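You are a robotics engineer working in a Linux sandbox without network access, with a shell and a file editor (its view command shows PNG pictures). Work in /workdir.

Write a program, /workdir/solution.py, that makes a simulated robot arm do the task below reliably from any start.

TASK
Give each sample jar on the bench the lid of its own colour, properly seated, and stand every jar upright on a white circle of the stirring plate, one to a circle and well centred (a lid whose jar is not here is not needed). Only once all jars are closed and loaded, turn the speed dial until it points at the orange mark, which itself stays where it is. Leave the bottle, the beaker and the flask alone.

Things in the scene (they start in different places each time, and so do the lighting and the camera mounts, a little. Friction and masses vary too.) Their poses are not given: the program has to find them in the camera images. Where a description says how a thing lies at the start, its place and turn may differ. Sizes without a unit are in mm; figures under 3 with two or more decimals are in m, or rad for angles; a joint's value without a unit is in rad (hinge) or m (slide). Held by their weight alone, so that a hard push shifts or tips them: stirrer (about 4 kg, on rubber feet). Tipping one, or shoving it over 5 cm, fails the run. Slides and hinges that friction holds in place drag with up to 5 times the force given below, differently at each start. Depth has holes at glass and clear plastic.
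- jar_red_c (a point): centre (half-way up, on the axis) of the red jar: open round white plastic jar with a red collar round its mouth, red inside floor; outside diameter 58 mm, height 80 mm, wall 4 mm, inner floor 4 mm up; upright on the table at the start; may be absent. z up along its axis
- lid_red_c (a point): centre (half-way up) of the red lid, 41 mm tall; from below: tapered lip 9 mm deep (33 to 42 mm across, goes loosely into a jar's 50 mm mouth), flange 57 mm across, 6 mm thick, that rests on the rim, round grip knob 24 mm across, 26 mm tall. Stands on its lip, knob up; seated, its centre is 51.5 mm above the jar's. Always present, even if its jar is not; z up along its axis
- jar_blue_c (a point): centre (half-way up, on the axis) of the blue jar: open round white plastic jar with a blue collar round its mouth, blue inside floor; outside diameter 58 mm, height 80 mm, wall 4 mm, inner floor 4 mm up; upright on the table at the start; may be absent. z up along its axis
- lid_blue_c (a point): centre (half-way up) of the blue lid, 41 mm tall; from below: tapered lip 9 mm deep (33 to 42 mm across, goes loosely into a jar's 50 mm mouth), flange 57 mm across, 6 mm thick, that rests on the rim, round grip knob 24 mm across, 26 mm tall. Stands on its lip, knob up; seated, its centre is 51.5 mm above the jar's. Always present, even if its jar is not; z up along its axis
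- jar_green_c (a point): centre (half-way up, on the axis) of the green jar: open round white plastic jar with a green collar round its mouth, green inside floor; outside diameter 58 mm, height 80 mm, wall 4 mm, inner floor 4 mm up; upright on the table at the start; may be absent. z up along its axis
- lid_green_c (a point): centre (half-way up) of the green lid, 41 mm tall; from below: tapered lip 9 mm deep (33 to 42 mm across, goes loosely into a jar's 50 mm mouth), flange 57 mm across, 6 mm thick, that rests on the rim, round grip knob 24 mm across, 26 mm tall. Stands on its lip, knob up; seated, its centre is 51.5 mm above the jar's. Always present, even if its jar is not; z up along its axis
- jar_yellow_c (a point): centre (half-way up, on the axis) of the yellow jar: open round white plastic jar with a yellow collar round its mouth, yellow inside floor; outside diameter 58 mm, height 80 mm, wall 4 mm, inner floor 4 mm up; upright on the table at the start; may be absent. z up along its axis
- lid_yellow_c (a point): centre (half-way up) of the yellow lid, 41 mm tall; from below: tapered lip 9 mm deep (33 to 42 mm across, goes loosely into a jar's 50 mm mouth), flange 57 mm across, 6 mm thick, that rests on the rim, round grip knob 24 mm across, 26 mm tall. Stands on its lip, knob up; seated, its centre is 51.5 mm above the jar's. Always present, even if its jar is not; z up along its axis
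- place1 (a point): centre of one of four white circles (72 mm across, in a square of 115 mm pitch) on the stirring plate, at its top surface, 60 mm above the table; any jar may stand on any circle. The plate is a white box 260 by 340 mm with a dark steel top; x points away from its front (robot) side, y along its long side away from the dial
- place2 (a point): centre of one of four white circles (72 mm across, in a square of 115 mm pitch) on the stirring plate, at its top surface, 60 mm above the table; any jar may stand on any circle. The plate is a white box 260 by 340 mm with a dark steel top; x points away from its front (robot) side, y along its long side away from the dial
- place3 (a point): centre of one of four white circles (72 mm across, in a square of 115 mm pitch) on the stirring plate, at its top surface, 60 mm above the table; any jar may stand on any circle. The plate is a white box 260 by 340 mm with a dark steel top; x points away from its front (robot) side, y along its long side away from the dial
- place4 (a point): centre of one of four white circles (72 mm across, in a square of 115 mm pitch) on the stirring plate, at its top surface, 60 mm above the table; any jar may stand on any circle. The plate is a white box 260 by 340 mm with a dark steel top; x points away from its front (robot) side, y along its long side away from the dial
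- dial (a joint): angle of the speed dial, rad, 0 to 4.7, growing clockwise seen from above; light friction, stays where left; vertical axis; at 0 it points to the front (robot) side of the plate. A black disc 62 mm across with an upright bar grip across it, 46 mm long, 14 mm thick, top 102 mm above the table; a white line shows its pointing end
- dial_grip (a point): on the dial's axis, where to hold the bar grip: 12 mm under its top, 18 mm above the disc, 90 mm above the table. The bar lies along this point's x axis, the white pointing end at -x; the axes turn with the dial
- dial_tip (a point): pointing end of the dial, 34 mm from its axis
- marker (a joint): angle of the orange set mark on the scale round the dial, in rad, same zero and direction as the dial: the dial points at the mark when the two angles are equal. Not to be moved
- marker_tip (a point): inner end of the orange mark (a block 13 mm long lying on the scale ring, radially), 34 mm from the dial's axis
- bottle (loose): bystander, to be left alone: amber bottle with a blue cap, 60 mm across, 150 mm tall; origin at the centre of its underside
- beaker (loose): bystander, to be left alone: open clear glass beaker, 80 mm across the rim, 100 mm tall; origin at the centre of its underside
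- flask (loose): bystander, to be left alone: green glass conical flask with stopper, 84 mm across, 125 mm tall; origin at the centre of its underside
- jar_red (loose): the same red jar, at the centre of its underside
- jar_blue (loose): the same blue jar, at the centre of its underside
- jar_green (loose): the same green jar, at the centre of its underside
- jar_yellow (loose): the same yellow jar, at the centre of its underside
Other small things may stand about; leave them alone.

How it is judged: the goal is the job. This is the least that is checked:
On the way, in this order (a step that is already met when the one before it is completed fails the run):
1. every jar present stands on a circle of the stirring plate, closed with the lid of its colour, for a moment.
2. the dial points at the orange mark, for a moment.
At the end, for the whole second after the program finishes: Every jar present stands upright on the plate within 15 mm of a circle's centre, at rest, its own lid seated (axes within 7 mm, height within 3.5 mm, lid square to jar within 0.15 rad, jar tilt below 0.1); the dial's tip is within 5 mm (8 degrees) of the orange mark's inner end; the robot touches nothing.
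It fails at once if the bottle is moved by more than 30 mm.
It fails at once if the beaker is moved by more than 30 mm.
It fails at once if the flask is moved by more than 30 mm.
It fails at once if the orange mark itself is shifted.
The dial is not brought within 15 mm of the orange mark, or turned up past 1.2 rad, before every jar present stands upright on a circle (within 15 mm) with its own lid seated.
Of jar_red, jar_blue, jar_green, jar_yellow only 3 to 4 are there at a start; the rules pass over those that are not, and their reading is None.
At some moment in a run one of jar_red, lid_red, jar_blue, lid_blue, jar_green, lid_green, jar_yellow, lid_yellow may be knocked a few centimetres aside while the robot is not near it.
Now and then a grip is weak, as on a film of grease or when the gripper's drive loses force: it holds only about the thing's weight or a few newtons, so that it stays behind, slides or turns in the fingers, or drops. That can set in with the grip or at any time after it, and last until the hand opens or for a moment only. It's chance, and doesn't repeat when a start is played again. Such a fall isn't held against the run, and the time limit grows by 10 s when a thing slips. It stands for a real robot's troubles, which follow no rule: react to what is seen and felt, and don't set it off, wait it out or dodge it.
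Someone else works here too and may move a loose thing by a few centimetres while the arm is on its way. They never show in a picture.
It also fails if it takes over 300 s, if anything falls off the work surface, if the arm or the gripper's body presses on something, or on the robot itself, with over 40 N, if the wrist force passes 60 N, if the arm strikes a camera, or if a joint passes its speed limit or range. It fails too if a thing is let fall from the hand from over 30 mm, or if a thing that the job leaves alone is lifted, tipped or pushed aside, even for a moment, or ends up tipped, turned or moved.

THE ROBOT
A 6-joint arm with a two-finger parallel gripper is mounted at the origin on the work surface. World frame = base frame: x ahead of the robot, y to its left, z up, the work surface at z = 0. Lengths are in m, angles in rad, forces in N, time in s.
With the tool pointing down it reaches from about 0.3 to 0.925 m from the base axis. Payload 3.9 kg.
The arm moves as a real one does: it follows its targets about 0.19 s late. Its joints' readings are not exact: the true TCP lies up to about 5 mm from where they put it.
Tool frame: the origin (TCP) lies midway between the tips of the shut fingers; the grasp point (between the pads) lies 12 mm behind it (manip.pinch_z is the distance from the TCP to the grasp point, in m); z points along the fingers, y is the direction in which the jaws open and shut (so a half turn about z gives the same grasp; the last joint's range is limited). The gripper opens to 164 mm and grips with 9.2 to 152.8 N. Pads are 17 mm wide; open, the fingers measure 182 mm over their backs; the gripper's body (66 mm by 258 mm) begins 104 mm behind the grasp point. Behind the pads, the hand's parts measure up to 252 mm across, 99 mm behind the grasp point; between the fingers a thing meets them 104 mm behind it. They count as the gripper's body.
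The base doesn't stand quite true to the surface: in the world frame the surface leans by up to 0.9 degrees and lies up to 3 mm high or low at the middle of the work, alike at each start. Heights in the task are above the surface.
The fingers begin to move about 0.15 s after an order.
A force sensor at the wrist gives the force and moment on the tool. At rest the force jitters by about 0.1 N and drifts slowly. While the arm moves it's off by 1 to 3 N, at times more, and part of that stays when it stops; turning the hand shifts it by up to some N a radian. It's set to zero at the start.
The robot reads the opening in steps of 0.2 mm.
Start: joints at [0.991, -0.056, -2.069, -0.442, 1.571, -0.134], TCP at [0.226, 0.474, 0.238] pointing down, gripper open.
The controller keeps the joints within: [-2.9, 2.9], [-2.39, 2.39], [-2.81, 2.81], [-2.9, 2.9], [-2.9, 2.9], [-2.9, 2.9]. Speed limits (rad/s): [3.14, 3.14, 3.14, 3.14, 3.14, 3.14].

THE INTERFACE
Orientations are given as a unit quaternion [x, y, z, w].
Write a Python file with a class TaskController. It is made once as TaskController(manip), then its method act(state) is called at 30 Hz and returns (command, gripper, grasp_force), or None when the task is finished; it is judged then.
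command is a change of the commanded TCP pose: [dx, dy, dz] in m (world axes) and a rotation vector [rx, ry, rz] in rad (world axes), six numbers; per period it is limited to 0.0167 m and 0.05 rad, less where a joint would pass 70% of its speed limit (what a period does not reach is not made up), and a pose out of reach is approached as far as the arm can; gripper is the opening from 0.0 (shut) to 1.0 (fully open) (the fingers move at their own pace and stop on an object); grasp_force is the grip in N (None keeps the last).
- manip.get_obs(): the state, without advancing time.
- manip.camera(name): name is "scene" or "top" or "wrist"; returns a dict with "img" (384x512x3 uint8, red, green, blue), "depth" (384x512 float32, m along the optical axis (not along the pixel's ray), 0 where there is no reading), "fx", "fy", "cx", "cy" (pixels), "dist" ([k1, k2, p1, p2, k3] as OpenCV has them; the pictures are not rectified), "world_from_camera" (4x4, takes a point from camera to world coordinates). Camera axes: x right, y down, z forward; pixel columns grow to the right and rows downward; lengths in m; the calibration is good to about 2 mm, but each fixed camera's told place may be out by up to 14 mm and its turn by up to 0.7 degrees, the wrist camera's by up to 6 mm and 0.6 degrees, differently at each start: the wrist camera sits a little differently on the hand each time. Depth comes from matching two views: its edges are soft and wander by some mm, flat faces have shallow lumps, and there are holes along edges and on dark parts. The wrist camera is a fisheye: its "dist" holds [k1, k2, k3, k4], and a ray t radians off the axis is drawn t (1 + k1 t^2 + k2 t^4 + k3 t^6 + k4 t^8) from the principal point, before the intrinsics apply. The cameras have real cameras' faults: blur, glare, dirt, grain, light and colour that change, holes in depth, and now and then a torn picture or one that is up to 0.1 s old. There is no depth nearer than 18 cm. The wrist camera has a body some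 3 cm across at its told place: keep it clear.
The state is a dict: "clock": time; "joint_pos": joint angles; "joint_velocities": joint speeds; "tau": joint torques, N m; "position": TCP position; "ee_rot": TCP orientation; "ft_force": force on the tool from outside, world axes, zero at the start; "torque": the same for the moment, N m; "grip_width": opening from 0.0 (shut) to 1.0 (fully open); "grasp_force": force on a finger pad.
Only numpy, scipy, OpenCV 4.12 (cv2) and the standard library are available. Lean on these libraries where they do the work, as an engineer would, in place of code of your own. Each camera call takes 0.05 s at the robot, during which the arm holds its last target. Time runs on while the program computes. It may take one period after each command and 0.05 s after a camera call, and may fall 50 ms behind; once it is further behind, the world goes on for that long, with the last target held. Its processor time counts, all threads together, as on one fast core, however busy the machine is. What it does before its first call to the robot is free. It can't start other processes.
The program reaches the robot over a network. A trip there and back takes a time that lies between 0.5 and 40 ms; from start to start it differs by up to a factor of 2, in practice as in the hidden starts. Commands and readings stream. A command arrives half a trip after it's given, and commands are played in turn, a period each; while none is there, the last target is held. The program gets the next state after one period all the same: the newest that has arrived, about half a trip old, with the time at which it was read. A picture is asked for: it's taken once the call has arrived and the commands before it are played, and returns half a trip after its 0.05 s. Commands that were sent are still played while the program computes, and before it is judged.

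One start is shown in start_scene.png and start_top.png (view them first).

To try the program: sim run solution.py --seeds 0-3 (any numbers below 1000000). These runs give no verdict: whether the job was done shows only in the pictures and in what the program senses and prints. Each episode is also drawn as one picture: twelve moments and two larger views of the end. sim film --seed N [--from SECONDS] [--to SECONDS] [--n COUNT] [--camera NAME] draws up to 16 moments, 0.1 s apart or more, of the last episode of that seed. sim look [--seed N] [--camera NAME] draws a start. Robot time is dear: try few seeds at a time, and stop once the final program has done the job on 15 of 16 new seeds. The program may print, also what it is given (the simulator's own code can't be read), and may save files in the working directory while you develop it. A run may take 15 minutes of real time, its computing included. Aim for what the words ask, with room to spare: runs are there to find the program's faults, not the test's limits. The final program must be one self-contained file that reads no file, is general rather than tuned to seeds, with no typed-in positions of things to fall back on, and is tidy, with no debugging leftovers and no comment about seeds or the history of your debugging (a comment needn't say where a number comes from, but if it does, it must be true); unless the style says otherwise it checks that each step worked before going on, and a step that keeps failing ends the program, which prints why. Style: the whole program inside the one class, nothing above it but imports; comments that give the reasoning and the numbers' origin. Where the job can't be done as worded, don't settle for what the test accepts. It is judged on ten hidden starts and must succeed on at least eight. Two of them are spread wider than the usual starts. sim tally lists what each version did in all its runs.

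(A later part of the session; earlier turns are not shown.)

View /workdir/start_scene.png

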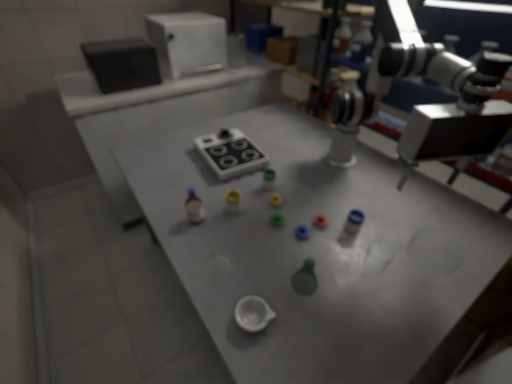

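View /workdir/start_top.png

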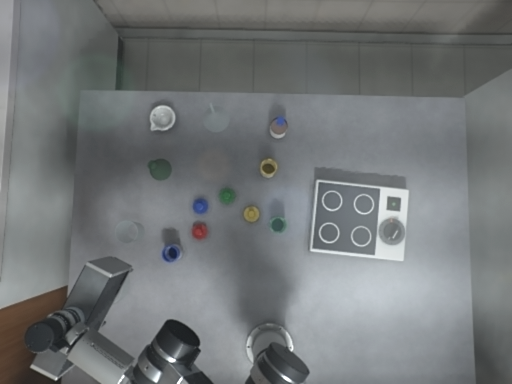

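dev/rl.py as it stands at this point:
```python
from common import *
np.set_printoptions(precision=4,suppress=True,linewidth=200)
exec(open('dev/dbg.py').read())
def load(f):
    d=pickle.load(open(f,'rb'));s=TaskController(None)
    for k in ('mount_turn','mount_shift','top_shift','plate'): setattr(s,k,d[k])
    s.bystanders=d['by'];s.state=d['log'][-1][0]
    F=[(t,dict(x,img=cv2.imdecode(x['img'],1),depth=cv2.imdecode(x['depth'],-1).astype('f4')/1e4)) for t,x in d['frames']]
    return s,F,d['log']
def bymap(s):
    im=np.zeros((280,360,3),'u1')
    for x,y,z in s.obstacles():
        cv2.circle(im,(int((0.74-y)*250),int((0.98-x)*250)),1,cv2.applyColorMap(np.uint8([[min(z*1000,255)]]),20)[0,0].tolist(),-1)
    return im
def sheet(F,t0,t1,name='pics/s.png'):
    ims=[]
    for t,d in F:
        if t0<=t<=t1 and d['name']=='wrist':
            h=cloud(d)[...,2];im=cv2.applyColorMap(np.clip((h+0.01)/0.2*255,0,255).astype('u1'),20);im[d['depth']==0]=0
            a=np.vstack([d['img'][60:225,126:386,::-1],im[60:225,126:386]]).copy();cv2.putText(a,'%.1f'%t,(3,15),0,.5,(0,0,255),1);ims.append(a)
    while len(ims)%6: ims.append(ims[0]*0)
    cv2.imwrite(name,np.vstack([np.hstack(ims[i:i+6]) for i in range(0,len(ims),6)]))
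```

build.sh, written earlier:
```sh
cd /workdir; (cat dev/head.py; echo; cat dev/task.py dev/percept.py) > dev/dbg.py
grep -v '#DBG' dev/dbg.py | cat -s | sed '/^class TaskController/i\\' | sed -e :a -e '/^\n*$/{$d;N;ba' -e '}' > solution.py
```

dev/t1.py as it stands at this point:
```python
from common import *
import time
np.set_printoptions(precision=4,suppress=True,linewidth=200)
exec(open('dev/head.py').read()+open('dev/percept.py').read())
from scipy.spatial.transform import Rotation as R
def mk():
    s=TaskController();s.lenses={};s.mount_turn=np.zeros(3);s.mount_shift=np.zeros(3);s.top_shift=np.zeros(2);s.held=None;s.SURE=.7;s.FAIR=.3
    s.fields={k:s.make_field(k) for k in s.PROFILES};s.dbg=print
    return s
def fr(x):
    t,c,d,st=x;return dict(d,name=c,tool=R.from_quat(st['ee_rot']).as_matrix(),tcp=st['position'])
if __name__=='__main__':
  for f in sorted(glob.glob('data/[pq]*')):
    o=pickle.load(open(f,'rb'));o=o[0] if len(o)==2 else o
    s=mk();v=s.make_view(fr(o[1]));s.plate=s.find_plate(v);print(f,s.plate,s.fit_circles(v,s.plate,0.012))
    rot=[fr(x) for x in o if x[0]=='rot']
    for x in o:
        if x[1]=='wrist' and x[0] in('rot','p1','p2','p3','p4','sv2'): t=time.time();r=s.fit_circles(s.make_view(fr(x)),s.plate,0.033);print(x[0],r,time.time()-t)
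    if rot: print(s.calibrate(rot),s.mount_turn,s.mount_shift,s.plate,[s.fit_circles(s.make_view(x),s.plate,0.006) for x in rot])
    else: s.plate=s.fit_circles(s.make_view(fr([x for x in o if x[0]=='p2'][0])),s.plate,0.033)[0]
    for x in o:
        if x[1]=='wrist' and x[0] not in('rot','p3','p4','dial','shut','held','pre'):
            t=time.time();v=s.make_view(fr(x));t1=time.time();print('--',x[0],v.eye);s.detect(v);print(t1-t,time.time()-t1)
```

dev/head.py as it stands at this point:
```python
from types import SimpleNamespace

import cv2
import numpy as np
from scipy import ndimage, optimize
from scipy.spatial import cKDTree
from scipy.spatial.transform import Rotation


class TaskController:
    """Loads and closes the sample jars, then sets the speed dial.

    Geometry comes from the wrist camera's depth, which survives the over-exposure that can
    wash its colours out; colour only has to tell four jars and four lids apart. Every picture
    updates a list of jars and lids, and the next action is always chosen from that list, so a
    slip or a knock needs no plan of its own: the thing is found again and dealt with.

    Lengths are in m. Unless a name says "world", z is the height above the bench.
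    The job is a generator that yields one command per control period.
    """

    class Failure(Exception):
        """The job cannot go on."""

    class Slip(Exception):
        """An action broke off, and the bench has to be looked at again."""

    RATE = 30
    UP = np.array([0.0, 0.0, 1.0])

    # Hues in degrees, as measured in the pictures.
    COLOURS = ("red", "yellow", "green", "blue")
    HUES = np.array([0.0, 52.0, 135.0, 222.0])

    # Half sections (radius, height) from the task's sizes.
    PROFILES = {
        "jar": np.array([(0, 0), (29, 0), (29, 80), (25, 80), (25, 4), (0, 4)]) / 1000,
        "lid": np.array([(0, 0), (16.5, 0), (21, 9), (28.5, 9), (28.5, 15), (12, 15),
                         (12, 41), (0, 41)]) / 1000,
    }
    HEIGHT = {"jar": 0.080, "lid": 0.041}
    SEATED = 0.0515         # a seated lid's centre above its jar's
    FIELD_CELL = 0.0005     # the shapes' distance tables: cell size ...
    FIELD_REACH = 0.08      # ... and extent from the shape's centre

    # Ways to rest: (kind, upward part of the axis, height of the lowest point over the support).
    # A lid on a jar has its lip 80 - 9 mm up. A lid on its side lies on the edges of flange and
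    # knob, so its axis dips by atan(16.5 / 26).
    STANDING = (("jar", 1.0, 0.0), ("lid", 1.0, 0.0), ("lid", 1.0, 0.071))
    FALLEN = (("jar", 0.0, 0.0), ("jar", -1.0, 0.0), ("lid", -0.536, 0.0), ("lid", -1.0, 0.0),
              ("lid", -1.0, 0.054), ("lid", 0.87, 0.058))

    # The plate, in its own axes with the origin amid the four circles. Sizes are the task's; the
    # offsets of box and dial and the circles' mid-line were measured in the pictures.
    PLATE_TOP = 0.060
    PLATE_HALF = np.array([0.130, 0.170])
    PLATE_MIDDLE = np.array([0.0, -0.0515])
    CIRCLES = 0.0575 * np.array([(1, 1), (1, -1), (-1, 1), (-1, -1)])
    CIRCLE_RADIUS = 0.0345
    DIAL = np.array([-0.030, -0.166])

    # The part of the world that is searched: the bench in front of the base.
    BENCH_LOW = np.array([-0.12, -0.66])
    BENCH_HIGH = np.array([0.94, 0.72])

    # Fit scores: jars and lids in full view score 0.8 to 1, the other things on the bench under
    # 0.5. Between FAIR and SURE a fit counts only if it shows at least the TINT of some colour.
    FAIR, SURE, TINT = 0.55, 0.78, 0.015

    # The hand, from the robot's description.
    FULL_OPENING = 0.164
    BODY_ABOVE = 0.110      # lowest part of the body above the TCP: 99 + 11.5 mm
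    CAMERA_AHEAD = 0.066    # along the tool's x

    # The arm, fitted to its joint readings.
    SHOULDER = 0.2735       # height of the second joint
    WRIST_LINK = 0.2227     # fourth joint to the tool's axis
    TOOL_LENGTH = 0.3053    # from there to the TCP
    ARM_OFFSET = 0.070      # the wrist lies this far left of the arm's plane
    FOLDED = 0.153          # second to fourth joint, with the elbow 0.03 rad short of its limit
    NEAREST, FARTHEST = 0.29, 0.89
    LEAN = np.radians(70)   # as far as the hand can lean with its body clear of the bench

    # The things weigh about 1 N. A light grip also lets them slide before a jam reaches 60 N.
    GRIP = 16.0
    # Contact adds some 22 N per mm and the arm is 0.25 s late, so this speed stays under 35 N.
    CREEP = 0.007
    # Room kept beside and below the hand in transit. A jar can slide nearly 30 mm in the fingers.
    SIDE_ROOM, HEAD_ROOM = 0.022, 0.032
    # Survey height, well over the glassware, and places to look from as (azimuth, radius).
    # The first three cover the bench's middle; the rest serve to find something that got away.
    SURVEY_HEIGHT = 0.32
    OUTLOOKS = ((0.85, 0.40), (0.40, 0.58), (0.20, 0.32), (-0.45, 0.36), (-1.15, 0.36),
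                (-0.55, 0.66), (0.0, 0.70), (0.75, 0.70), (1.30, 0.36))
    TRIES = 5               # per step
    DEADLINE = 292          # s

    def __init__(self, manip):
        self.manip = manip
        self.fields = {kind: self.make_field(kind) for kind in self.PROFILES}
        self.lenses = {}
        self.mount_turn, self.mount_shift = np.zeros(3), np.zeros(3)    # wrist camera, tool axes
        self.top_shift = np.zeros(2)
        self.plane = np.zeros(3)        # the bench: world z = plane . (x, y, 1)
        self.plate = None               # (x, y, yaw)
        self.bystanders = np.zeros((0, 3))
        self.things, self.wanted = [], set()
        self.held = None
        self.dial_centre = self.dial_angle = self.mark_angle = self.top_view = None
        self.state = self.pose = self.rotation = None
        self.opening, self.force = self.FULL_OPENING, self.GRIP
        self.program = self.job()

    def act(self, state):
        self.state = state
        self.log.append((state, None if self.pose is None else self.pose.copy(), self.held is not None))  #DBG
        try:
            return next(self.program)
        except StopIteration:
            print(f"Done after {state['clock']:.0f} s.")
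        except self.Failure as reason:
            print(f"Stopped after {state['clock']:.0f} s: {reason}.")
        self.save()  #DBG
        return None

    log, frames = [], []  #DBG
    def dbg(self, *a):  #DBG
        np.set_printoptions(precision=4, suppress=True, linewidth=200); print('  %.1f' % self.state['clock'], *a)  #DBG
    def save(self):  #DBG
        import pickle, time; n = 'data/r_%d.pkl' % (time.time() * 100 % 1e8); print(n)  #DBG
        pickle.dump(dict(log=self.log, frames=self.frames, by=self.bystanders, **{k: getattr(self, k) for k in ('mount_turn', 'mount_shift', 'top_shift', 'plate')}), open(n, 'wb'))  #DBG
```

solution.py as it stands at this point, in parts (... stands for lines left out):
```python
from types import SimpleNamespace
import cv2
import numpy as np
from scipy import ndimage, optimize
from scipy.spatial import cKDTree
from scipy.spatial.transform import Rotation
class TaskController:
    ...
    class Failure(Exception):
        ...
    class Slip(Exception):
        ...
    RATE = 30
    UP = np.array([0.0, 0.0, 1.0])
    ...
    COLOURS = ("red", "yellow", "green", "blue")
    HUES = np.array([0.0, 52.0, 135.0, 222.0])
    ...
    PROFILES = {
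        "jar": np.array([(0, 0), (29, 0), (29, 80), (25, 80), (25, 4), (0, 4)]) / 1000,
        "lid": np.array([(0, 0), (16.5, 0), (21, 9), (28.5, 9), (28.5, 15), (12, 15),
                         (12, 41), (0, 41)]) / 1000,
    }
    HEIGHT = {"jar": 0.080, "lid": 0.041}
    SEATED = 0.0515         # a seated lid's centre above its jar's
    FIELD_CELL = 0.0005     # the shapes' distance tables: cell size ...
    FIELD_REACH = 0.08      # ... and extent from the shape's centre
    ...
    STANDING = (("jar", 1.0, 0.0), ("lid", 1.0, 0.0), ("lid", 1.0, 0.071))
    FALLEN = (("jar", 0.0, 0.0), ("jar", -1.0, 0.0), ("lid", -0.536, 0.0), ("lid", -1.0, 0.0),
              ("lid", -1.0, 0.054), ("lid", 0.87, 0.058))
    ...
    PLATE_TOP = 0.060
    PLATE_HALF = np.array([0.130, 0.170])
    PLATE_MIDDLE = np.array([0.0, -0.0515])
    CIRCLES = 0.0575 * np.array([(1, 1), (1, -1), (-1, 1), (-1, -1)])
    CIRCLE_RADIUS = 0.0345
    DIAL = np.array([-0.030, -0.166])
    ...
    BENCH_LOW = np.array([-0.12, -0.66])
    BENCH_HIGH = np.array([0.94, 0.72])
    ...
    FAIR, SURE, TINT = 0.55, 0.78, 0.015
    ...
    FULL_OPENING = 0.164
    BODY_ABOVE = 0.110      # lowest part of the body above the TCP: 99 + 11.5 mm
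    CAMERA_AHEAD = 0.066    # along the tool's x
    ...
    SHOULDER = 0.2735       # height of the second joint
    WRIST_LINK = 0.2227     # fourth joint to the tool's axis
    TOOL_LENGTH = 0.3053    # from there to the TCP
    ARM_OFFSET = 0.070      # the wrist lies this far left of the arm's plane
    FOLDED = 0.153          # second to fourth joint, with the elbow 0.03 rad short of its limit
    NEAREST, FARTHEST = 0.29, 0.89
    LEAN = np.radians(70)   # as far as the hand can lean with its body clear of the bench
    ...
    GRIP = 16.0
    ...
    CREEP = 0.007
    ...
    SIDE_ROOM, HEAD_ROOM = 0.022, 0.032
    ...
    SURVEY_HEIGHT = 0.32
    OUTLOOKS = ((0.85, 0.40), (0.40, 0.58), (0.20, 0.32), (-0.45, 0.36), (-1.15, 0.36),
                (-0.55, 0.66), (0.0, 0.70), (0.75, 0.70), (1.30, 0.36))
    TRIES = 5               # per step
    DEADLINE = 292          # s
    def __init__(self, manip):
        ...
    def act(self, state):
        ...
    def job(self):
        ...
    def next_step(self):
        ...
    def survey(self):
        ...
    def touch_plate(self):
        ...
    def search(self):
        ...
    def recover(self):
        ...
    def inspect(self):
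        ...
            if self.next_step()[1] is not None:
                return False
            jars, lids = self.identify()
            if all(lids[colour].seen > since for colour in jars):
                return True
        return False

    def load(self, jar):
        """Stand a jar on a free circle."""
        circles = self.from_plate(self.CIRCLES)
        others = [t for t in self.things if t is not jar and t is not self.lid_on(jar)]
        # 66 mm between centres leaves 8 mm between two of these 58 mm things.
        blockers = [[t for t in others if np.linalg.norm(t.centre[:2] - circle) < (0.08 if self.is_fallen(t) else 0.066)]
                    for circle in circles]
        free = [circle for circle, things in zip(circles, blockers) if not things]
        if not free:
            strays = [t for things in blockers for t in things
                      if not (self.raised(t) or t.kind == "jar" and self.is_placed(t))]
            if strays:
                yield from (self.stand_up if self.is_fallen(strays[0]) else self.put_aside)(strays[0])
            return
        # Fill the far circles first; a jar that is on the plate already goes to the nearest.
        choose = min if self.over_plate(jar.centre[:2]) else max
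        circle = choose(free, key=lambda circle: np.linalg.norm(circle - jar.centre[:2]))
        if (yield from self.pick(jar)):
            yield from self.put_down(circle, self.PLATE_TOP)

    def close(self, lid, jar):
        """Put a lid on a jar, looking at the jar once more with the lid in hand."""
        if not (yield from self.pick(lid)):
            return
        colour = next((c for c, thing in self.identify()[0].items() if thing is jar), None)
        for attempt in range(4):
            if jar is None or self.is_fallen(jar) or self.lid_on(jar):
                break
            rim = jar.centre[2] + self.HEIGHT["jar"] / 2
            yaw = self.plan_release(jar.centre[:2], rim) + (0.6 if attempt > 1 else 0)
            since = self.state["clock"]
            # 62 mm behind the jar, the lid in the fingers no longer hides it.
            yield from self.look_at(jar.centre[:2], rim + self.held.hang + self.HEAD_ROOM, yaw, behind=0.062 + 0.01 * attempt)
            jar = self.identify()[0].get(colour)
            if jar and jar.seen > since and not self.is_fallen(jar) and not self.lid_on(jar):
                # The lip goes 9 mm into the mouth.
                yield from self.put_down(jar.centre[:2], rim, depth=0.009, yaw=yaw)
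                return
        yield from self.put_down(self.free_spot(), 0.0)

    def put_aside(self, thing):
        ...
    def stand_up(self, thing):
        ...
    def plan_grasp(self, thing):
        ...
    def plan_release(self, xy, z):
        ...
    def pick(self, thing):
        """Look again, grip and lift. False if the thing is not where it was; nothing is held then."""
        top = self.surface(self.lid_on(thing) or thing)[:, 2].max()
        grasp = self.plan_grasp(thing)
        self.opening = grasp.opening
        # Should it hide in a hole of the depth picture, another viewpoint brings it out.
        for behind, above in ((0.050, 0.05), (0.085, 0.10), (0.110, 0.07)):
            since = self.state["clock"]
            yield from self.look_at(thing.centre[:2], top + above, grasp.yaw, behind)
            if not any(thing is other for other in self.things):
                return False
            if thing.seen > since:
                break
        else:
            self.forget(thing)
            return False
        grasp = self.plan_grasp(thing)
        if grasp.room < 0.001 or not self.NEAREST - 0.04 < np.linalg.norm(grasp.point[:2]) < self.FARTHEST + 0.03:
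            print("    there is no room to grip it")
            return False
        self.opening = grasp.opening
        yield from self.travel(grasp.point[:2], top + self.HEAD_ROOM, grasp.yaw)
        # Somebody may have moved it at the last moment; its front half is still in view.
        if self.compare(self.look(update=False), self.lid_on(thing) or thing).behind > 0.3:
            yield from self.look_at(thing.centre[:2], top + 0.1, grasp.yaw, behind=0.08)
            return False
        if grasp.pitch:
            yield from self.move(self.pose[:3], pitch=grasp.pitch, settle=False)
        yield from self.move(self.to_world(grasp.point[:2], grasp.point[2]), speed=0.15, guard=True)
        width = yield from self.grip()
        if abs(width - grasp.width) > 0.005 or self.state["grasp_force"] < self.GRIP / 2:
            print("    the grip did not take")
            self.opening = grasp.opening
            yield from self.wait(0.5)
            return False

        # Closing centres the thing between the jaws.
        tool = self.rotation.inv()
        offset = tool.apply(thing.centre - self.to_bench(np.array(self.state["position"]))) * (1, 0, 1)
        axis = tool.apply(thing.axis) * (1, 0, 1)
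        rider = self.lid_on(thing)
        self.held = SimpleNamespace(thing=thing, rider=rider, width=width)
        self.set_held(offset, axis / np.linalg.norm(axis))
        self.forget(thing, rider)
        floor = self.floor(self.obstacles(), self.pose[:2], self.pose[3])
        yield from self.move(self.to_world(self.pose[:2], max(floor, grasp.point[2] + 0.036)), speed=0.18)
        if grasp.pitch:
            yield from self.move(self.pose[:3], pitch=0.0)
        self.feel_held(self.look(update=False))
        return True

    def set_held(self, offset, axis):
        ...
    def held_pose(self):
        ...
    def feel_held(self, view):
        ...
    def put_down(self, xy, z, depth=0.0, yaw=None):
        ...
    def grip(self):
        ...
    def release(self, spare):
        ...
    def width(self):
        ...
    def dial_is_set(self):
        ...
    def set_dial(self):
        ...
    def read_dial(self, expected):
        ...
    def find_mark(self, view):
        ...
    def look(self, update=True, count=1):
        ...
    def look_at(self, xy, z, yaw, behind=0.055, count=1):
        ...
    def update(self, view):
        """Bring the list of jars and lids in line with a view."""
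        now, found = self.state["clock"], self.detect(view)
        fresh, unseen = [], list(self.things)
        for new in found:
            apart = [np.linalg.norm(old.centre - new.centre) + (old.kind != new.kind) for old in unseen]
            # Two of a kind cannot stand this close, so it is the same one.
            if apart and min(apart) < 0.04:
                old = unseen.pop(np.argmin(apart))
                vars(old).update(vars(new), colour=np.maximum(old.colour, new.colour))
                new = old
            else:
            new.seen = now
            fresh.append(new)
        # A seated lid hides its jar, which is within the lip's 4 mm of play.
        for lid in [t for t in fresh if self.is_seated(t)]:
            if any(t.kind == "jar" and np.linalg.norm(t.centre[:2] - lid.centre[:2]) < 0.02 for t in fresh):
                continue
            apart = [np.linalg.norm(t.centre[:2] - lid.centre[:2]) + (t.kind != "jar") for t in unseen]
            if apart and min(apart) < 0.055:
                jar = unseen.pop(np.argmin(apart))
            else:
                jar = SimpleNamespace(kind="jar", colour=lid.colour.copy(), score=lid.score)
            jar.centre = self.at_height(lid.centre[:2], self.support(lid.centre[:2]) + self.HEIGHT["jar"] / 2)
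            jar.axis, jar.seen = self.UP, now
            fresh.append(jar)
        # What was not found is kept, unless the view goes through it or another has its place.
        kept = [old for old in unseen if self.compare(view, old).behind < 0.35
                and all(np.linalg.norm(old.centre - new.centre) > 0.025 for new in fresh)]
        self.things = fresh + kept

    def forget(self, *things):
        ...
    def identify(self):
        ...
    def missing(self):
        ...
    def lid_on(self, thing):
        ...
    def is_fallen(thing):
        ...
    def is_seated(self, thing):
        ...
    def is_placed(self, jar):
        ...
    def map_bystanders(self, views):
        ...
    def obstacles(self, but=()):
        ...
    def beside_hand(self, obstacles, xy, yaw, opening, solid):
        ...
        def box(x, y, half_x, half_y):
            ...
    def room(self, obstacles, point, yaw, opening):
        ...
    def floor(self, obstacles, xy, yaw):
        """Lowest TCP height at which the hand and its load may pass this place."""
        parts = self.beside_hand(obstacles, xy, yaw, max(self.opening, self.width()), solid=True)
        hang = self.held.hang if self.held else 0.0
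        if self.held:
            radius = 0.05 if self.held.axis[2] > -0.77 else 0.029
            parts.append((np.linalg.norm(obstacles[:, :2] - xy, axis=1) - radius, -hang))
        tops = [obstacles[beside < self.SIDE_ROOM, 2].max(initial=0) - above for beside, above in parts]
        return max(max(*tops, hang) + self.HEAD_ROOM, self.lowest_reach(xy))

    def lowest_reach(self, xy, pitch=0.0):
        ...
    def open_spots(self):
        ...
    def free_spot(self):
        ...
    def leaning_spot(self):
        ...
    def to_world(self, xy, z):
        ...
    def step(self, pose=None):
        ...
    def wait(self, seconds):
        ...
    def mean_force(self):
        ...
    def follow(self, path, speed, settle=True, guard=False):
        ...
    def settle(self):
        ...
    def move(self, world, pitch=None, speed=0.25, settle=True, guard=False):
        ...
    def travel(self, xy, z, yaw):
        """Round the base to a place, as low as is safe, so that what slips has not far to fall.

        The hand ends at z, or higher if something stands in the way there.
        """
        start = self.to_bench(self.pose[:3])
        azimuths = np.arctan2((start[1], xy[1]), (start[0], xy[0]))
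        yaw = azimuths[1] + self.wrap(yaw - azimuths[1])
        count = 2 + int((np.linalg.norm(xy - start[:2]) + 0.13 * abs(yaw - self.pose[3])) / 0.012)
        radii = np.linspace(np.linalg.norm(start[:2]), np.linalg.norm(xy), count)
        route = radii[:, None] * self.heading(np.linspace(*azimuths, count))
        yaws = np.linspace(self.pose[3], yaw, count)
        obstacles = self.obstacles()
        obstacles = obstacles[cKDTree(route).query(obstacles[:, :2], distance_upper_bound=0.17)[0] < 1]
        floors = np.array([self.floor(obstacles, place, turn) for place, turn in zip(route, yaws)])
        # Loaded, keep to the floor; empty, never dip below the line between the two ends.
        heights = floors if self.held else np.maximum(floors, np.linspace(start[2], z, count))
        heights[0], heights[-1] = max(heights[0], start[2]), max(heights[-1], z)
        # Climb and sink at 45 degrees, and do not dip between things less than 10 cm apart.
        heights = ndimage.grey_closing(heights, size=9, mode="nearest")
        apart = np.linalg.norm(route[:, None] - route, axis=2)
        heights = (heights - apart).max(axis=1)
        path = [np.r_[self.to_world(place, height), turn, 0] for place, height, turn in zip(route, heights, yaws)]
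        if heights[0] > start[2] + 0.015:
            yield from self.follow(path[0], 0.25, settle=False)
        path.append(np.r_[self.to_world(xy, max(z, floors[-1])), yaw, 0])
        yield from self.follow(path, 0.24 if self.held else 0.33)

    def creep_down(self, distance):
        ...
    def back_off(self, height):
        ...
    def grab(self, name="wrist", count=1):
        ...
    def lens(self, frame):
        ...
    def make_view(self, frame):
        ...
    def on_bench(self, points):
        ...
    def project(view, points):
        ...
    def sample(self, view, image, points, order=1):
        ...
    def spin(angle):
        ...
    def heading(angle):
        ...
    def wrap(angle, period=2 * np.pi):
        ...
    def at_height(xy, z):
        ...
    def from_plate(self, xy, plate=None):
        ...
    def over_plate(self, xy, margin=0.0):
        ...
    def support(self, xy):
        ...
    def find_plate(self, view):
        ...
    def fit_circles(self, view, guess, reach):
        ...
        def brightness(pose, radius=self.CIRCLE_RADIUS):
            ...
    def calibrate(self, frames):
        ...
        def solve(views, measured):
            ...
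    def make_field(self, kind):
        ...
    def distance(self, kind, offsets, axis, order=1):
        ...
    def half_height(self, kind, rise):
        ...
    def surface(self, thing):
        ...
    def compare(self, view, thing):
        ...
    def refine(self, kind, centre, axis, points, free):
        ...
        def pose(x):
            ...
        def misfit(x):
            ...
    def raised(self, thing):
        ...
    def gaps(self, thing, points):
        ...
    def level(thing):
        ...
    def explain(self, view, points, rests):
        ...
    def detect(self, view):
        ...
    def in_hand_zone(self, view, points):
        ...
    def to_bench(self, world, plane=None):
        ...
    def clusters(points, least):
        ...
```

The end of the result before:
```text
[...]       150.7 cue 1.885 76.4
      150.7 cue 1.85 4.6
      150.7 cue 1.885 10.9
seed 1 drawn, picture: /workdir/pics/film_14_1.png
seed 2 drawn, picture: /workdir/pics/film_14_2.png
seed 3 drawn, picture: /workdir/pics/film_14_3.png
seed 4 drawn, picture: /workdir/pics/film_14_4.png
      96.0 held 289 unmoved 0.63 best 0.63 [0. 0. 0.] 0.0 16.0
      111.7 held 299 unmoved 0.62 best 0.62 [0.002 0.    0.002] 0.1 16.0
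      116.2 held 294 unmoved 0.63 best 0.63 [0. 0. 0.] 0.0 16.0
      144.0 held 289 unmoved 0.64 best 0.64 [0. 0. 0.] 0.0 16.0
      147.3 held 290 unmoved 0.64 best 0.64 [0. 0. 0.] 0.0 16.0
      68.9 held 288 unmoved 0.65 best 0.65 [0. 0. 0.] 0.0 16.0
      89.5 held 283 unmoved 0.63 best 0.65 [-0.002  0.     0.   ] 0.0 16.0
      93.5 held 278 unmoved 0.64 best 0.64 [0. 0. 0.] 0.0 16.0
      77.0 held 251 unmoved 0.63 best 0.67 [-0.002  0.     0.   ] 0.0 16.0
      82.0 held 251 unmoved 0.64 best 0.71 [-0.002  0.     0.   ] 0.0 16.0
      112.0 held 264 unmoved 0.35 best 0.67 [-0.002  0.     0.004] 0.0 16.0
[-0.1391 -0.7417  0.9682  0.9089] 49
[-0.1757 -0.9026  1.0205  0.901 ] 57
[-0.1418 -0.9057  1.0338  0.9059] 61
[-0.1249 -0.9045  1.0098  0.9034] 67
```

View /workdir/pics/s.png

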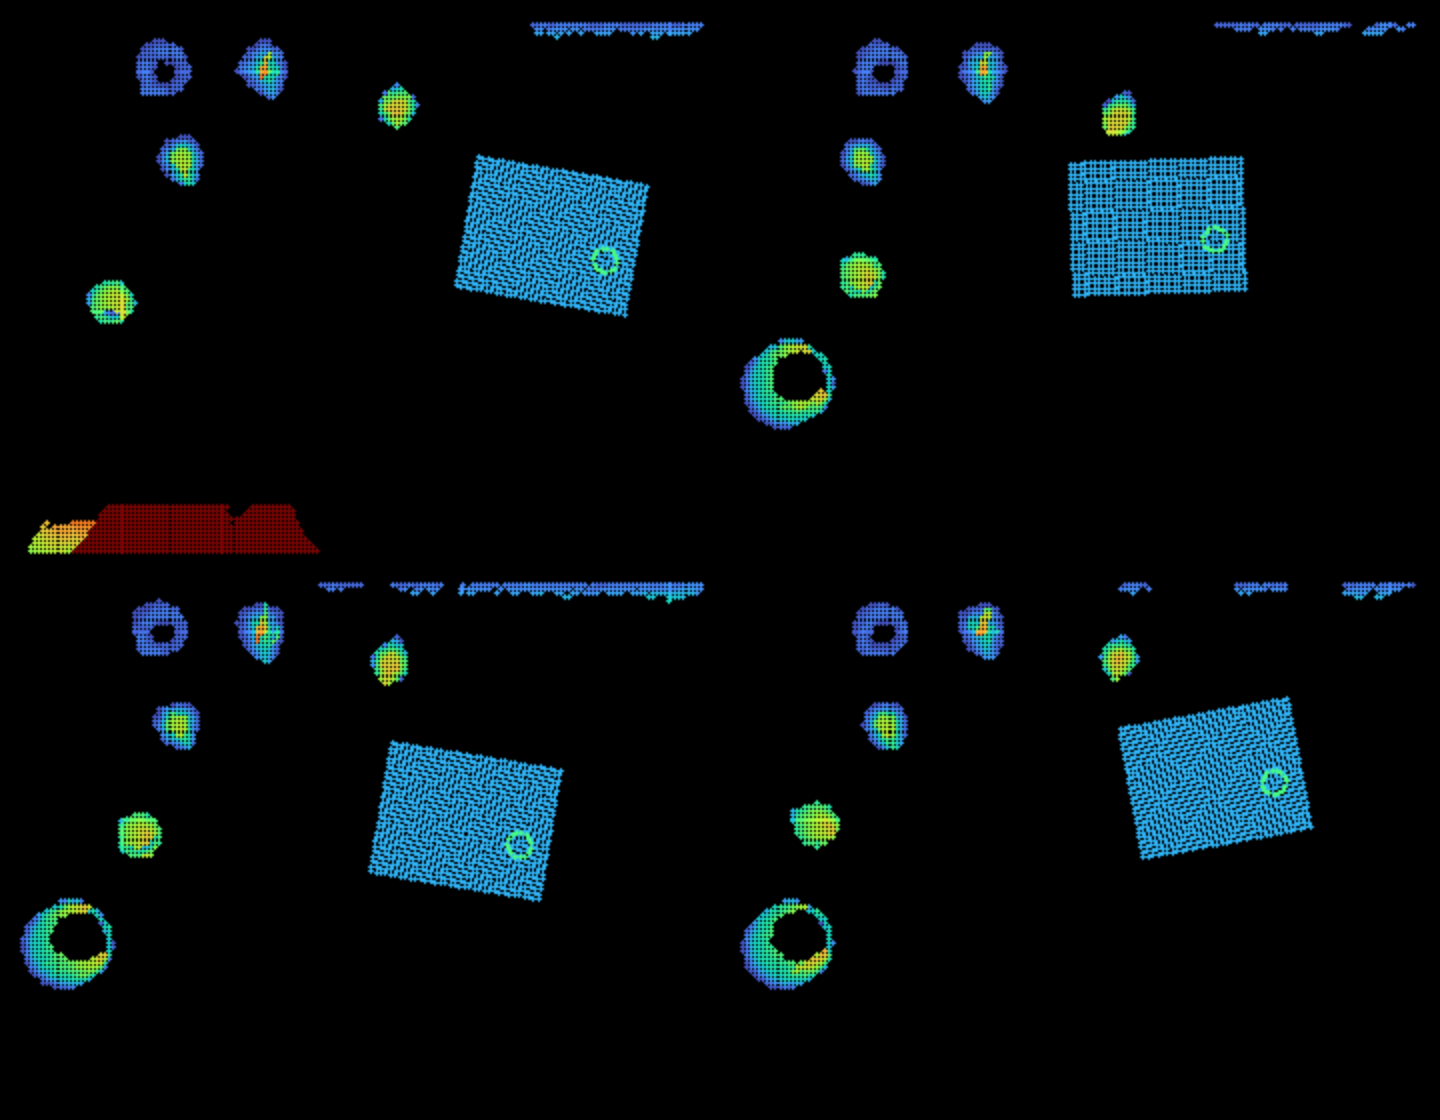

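```bash
cd /workdir; cat > dev/ed.py <<'E'
P,T,H='dev/percept.py','dev/task.py','dev/head.py'
def sub(f,a,b):
    s=open(f).read(); assert a in s,(f,a); open(f,'w').write(s.replace(a,b))
E
python3 - <<'E'
import sys;sys.path.insert(0,'dev')
from ed import *
s=open(T).read()
a=s.index('    def load(self, jar):');b=s.index('    def close(self')
s=s[:a]+'''    def load(self, jar):
        """Stand a jar on a free circle."""
        circle, strays = self.choose_circle(jar)
        if circle is None:
            for stray in strays[:1]:
                yield from (self.stand_up if self.is_fallen(stray) else self.put_aside)(stray)
            return
        if not (yield from self.pick(jar)):
            return
        # What stands on the plate may have been knocked onto the circle since it was last seen.
        if any(self.over_plate(t.centre[:2]) for t in self.things):
            yaw = self.plan_release(circle, self.PLATE_TOP)
            yield from self.look_at(circle, self.PLATE_TOP + self.held.hang + self.HEAD_ROOM, yaw, behind=0.075)
            circle, _ = self.choose_circle(jar)
        if circle is None:
            yield from self.put_down(self.free_spot(), 0.0)
        else:
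            yield from self.put_down(circle, self.PLATE_TOP)

    def choose_circle(self, jar):
        """A free circle for the jar, or None; and the things that lie in the way on circles."""
        others = [t for t in self.things if t is not jar and t is not self.lid_on(jar)]
        free, strays = [], []
        for circle in self.from_plate(self.CIRCLES):
            # 66 mm between centres leaves 8 mm between two of these 58 mm things.
            blockers = [t for t in others if np.linalg.norm(t.centre[:2] - circle) < (0.082 if self.is_fallen(t) else 0.066)]
            strays += [t for t in blockers if not (self.raised(t) or t.kind == "jar" and self.is_placed(t))]
            if not blockers:
                free.append(circle)
        # Fill the far circles first; a jar that is on the plate already goes to the nearest.
        choose = min if self.over_plate(jar.centre[:2]) else max
        return choose(free, key=lambda circle: np.linalg.norm(circle - jar.centre[:2]), default=None), strays

'''+s[b:]
open(T,'w').write(s)
sub(T,'''            if not any(thing is other for other in self.things):
                return False
''','''            # Nothing is carried about while a jar stands in some unknown place.
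            if not any(thing is other for other in self.things) or self.missing():
                return False
''')
sub(T,'''        obstacles = self.obstacles()
        obstacles = obstacles[cKDTree(route)''','''        # A jar that was not in the last view may have been knocked aside; knocks of 70 mm occur.
        around = np.vstack([r * self.heading(np.linspace(0, 2 * np.pi, 24)) for r in (0.055, 0.085)])
        obstacles = np.vstack([self.obstacles()] + [self.at_height(t.centre[:2] + around, self.surface(t)[:, 2].max())
                                                    for t in self.things if t.seen < self.looked and t.centre[2] > 0.025])
        obstacles = obstacles[cKDTree(route)''')
sub(T,'''        now, found = self.state["clock"], self.detect(view)
''','''        now = self.looked = self.state["clock"]
        found = self.detect(view)
''')
sub(H,"        self.held = None\n","        self.held = None\n        self.looked = 0.0               # when the list of things was last updated\n")
sub(T,"        return max(max(*tops, hang) + self.HEAD_ROOM, self.lowest_reach(xy))","        # Never so low as to catch a lid (41 mm), wherever it may have got to.\n        return max(max(tops) + self.HEAD_ROOM, hang + 0.05, self.lowest_reach(xy))")
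sub(H,"BENCH_HIGH = np.array([0.94, 0.72])","BENCH_HIGH = np.array([0.93, 0.72])")
E
sh dev/build.sh
cat > dev/harness.txt <<'E'

Base = TaskController
class TaskController(Base):
    force_pitch = None
    def plan_grasp(self, thing):
        g = Base.plan_grasp(self, thing)
        if self.force_pitch is not None: g.pitch = self.force_pitch
        return g
    def survey(self):
        yield from Base.survey(self)
        jars, lids = self.identify()
        free = lambda t: -cKDTree(self.obstacles(but=(t,))[:, :2]).query(t.centre[:2])[0]
        try:
            if 'lidside' in MODE:
                lid = min([lids[c] for c in jars], key=free); self.force_pitch = 0.42
                yield from self.stand_up(lid); self.force_pitch = None
                print('HARNESS lid laid down')
            if 'jarside' in MODE:
                yield from self.stand_up(min(jars.values(), key=free))
                print('HARNESS jar laid down')
            if 'askew' in MODE:
                c = min(jars, key=lambda c: free(jars[c]))
                yield from self.load(jars[c])
                yield from self.pick(lids[c])
                yield from self.put_down(jars[c].centre[:2] + (0.010, 0.010), 0.14, depth=0.0)
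                print('HARNESS lid askew')
                c2 = [k for k in jars if k != c]
                yield from self.close(self.identify()[1][c2[0]], jars[c2[1]])
                print('HARNESS wrong lid')
        except self.Slip:
            self.force_pitch = None
            yield from self.recover()
E
for m in lidside jarside askew; do (cat dev/dbg.py dev/harness.txt; echo "MODE='$m'") > dev/h_$m.py; done
(sim run dev/h_lidside.py --seeds 6 > o_a.txt & sim run dev/h_jarside.py --seeds 7 > o_b.txt & sim run dev/h_askew.py --seeds 10 > o_c.txt; wait); cat o_a.txt o_b.txt o_c.txt | grep -v -E " (cand|held|width|cue|bar|down) " | cut -c1-170
```

```text
seed 6: ran (210.98 s, 7.76 s of it while the program computed)
  peaks (forces smoothed over 0.04 s; joint_speed as a share of its limit): {'wrist_N': 27.25, 'joint_speed': 0.55}; upsets: ['jar_red knocked at 21.8 s']
  printed:
      18.5 cal [-0.0035  0.0042  0.    ] [ 0.0004 -0.0019  0.0029] [ 0.5061 -0.1844 -0.0495] [0.0036 0.0028]
      18.5 jar [0.6895 0.0358 0.04  ] [0.   0.   0.28 0.  ] 0.93
      18.5 jar [0.646 0.12  0.04 ] [0.   0.   0.   0.39] 0.92
      18.5 lid [0.5321 0.0304 0.0205] [0.   0.   0.35 0.  ] 0.81
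      18.5 lid [0.6698 0.2231 0.0204] [0.   0.45 0.   0.  ] 0.88
      18.5 lid [0.4497 0.1464 0.0201] [0.   0.   0.   0.48] 0.96
      18.5 lid [0.5945 0.2835 0.0208] [0.52 0.   0.   0.  ] 0.93
      18.5 jar [0.4356 0.419  0.04  ] [0.4 0.  0.  0. ] 0.89
      18.5 jar [0.4129 0.2911 0.04  ] [0.   0.39 0.   0.  ] 0.94
      21.7 grasp [0.4517 0.1464 0.0206] [-0. -0.  1.] 0.94 yaw 0.31 open 0.052 room 0.051
      42.6 new lid [ 0.2834 -0.4311  0.0211] [-0.83 -0.05 -0.56] 0.91 [0.   0.   0.   0.25]
    HARNESS lid laid down
     42.6 s: load the green jar
      45.6 grasp [0.6909 0.0371 0.04  ] [0. 0. 1.] 0.85 yaw -0.30 open 0.086 room 0.028
     49.0 s: the jar slipped out of the fingers
      51.5 new jar [0.6922 0.0369 0.04  ] [0. 0. 1.] 0.78 [0.  0.  0.2 0. ]
     51.5 s: load the green jar
      53.3 grasp [0.6914 0.0372 0.04  ] [0. 0. 1.] 0.85 yaw -0.38 open 0.086 room 0.028
      64.2 placed [-0.0002 -0.0025  0.04  ] [0. 0. 1.] age 0.0 0.8
     64.2 s: load the blue jar
      66.3 grasp [0.6477 0.123  0.04  ] [0. 0. 1.] 0.81 yaw 0.19 open 0.086 room 0.040
      78.7 placed [0.0006 0.     0.04  ] [0. 0. 1.] age 0.0 0.82
     78.7 s: load the yellow jar
      81.3 new jar [0.4475 0.4633 0.04  ] [0. 0. 1.] 0.91 [ 0.24  0.   -0.   -0.  ]
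      81.3 gone jar [0.4356 0.419  0.04  ]
      81.3 grasp [0.4123 0.2946 0.04  ] [0. 0. 1.] 0.82 yaw 0.62 open 0.086 room 0.101
      93.3 placed [ 0.0002 -0.0001  0.04  ] [0. 0. 1.] age 0.0 0.85
     93.3 s: load the red jar
      96.6 grasp [0.4468 0.4632 0.04  ] [0. 0. 1.] 0.8 yaw 2.11 open 0.086 room 0.008
      110.6 placed [0.0003 0.     0.04  ] [0. 0. 1.] age 0.0 0.86
    110.6 s: close the green jar
      112.6 grasp [0.5322 0.0334 0.0205] [-0.01  0.    1.  ] 0.94 yaw 0.76 open 0.052 room 0.027
      125.6 placed [-0.0007  0.0009  0.012 ] [ 0.002 -0.002  1.   ] age 0.0 0.9
    125.6 s: close the yellow jar
      128.2 grasp [0.6701 0.223  0.0206] [ 0. -0.  1.] 0.94 yaw 0.32 open 0.052 room 0.036
      140.9 placed [0.0012 0.0003 0.012 ] [-0.002 -0.003  1.   ] age 0.0 0.9
    140.9 s: close the red jar
      143.2 grasp [0.5937 0.2843 0.0205] [0.   0.01 1.  ] 0.94 yaw 0.45 open 0.052 room 0.050
      156.1 placed [-0.0017  0.0003  0.0121] [0.003 0.006 1.   ] age 0.0 0.88
    156.1 s: stand the blue lid up
      159.6 grasp [ 0.283  -0.4299  0.0211] [-0.83 -0.04 -0.55] 0.94 yaw -3.10 open 0.086 room 0.065
      178.5 new lid [ 0.2549 -0.4296  0.0205] [ 0.01 -0.    1.  ] 0.99 [0.   0.   0.   0.18]
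    178.5 s: close the blue jar
      180.5 grasp [ 0.2558 -0.4298  0.0206] [ 0.01 -0.    1.  ] 0.94 yaw -1.03 open 0.052 room 0.071
      193.7 placed [-0.0002  0.0008  0.0121] [-0.002  0.006  1.   ] age 0.0 0.89
    195.0 s: set the dial
        dial at 0.08 rad, mark at 1.85 rad
      199.8 dial grip 0.013882920882603924 [-1.4812  2.1698  3.6381]
      203.5 dial end [-0.0006  0.0003] [-4.3168  1.245   8.7432] 0.013882920882603924 1.8530169068897004
        dial at 1.85 rad, mark at 1.85 rad
    Done after 209 s.
    data/r_21979481.pkl
seed 6 drawn, picture: /workdir/pics/film_15_6.png
1 run
seed 7: ran (250.05 s, 9.57 s of it while the program computed)
  peaks (forces smoothed over 0.04 s; joint_speed as a share of its limit): {'wrist_N': 23.51, 'joint_speed': 0.42}; upsets: ['lid_blue knocked at 33.3 s']
  printed:
      18.8 cal [0.0021 0.0072 0.    ] [-0.0006  0.0024  0.0024] [ 0.5911 -0.2231 -0.1054] [0.0017 0.0004]
      18.8 jar [0.6889 0.1223 0.04  ] [0.   0.   0.31 0.  ] 0.91
      18.8 lid [0.6178 0.182  0.0209] [0.56 0.   0.   0.  ] 0.91
      18.8 jar [0.6111 0.0458 0.04  ] [0.49 0.   0.   0.  ] 0.94
      18.8 jar [0.5506 0.1123 0.04  ] [0.   0.48 0.   0.  ] 0.93
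      18.8 lid [0.4188 0.1355 0.0201] [0.  0.  0.4 0. ] 0.93
      18.8 jar [0.5449 0.2593 0.04  ] [0.   0.   0.   0.46] 0.93
      18.8 lid [0.4889 0.3561 0.02  ] [0.  0.  0.  0.5] 0.95
      18.8 lid [0.4153 0.2986 0.0201] [0.   0.47 0.   0.  ] 0.9
      22.1 grasp [0.5467 0.2605 0.04  ] [0. 0. 1.] 0.86 yaw 0.44 open 0.086 room 0.040
      41.1 new jar [ 0.3339 -0.3795  0.0282] [-0.98 -0.18  0.01] 0.98 [-0.01  0.01 -0.01  0.14]
      41.1 gone lid [0.4892 0.3569 0.0205]
    HARNESS jar laid down
     41.1 s: find the blue lid
      44.4 new lid [0.4534 0.3415 0.0202] [-0.02 -0.01  1.  ] 0.9 [0.   0.   0.   0.41]
     44.4 s: load the red jar
      46.8 grasp [0.612  0.0481 0.04  ] [0. 0. 1.] 0.85 yaw -0.10 open 0.086 room 0.028
      57.6 placed [-0.   -0.    0.04] [0. 0. 1.] age 0.0 0.82
     57.6 s: load the yellow jar
      59.7 grasp [0.5521 0.116  0.04  ] [0. 0. 1.] 0.88 yaw 0.21 open 0.086 room 0.052
      71.2 placed [-0.0008  0.0007  0.04  ] [0. 0. 1.] age 0.0 0.79
     71.2 s: load the green jar
      73.5 grasp [0.6911 0.1262 0.04  ] [0. 0. 1.] 0.86 yaw 0.01 open 0.086 room 0.035
      84.7 placed [0.0003 0.     0.04  ] [0. 0. 1.] age 0.0 0.85
     84.7 s: close the red jar
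      86.8 grasp [0.6196 0.1871 0.0204] [0. 0. 1.] 0.93 yaw 0.29 open 0.052 room 0.147
      99.9 placed [0.0012 0.0005 0.0112] [0.002 0.    1.   ] age 0.0 0.87
     99.9 s: close the yellow jar
      102.8 grasp [0.4095 0.295  0.0203] [0. 0. 1.] 0.91 yaw 0.80 open 0.052 room 0.027
    106.1 s: the lid slipped out of the fingers
      108.6 new lid [0.4088 0.2942 0.0205] [0.02 0.02 1.  ] 0.97 [0.   0.46 0.   0.  ]
    108.6 s: close the yellow jar
      110.1 grasp [0.4082 0.2936 0.0204] [0.   0.01 1.  ] 0.94 yaw 0.71 open 0.052 room 0.027
      123.6 placed [0.0011 0.0007 0.0112] [ 0.003 -0.004  1.   ] age 0.0 0.89
    123.6 s: close the green jar
      125.9 grasp [0.4202 0.1382 0.0204] [0.01 0.   1.  ] 0.92 yaw 0.32 open 0.052 room 1.000
      138.5 placed [ 0.0013 -0.0001  0.0113] [ 0.006 -0.002  1.   ] age 0.0 0.87
    138.5 s: stand the blue jar up
      141.9 grasp [ 0.3315 -0.3799  0.0283] [0.98 0.18 0.  ] 0.97 yaw 0.18 open 0.086 room 0.085
      160.5 new jar [ 0.3076 -0.3793  0.04  ] [ 0.  0. -1.] 0.89 [-0.    0.05 -0.    0.  ]
    160.5 s: find the blue jar
    179.7 s: find the blue jar
    196.9 s: find the blue jar
    214.1 s: find the blue jar
    231.3 s: find the blue jar
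    Stopped after 248 s: could not find the blue jar in 5 tries.
    data/r_21989506.pkl
seed 7 drawn, picture: /workdir/pics/film_16_7.png
1 run
seed 10: stopped at 35.59 s: the program stopped with an error, or used up its computing time (35.59 s, 2.15 s of it while the program computed)
  peaks (forces smoothed over 0.04 s; joint_speed as a share of its limit): {'wrist_N': 23.65, 'joint_speed': 0.36}; upsets: ['lid_blue knocked at 17.9 s']
  printed:
    Traceback (most recent call last):
      File "/workdir/dev/h_askew.py", line 119, in act
        return next(self.program)
      File "/workdir/dev/h_askew.py", line 137, in job
        yield from self.survey()
      File "/workdir/dev/h_askew.py", line 1391, in survey
        yield from self.put_down(jars[c].centre[:2] + (0.010, 0.010), 0.14, depth=0.0)
      File "/workdir/dev/h_askew.py", line 507, in put_down
        yaw = self.plan_release(xy, z) if yaw is None else yaw
              ~~~~~~~~~~~~~~~~~^^^^^^^
      File "/workdir/dev/h_askew.py", line 413, in plan_release
        obstacles, point = self.obstacles(), self.at_height(xy, z + self.held.hang)
                                                                    ^^^^^^^^^^^^^^
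    AttributeError: 'NoneType' object has no attribute 'hang'
      18.4 cal [-0.0053  0.0011  0.    ] [ 0.0032  0.0035 -0.003 ] [ 0.5426 -0.2926 -0.1393] [ 0.0087 -0.0095]
      18.4 lid [0.5822 0.158  0.0194] [0.   0.   0.37 0.  ] 0.92
      18.4 lid [0.4335 0.0919 0.0206] [0.   0.   0.   0.48] 0.9
      18.4 lid [0.6703 0.2074 0.0205] [0.   0.39 0.   0.  ] 0.9
      18.4 jar [0.5643 0.268  0.04  ] [0.   0.   0.   0.47] 0.95
      18.4 lid [0.4476 0.1877 0.0208] [0.53 0.   0.   0.  ] 0.88
      18.4 jar [0.3862 0.2534 0.04  ] [0.   0.   0.27 0.  ] 0.92
      18.4 jar [0.3772 0.355  0.04  ] [0.42 0.   0.   0.  ] 0.9
      21.9 grasp [0.5645 0.27   0.04  ] [0. 0. 1.] 0.86 yaw 0.45 open 0.086 room 0.045
      33.2 placed [-0.0001 -0.0007  0.04  ] [0. 0. 1.] age 0.0 0.84
      35.5 new lid [0.4788 0.0849 0.0204] [-0.  0.  1.] 0.96 [0.  0.  0.  0.5]
      35.5 gone lid [0.4335 0.0919 0.0206]
seed 10 drawn, picture: /workdir/pics/film_17_10.png
1 run
```

```bash
cd /workdir; wc -l solution.py dev/*.py | head -20; python3 - <<'E'
import sys;sys.path.insert(0,'dev')
from rl import *
s,F,L=load('data/r_21989506.pkl');sheet([f for f in F if 40<f[0]<42 or 140<f[0]<161],0,300)
E
sim film --seed 7 --from 149 --to 159 --n 12 --camera top
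```

View /workdir/pics/s.png

View /workdir/pics/part_7_0.png

```text
  1337 solution.py
    22 dev/common.py
  1366 dev/dbg.py
     3 dev/ed.py
  1399 dev/h_askew.py
  1399 dev/h_jarside.py
  1399 dev/h_lidside.py
   132 dev/head.py
    10 dev/kin.py
     8 dev/l.py
   373 dev/percept.py
    34 dev/probe.py
    85 dev/probe2.py
    33 dev/probe3.py
    22 dev/rl.py
    23 dev/t1.py
   860 dev/task.py
    12 dev/v.py
    12 dev/v2.py
    10 dev/v3.py
picture: /workdir/pics/part_1_7.png
```

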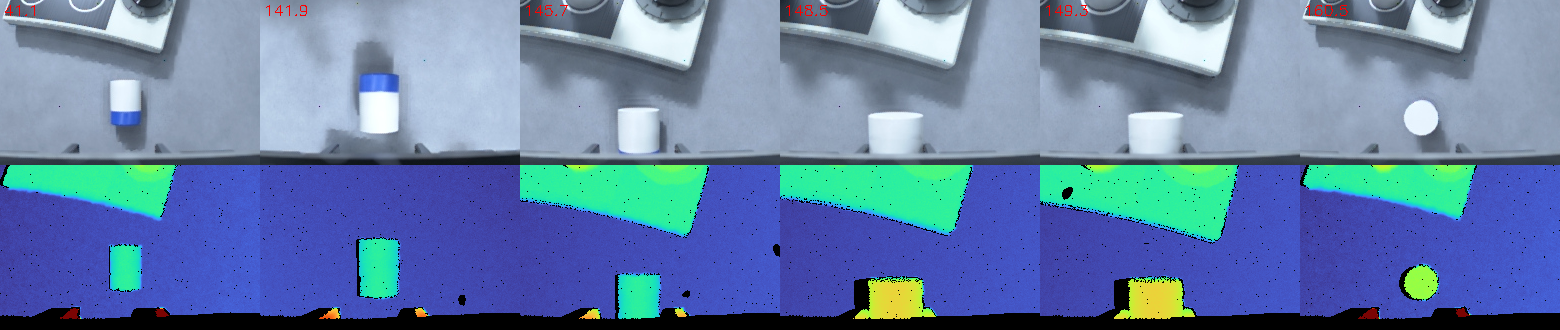

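```text
The path /workdir/pics/part_7_0.png does not exist. Please provide a valid path.
```

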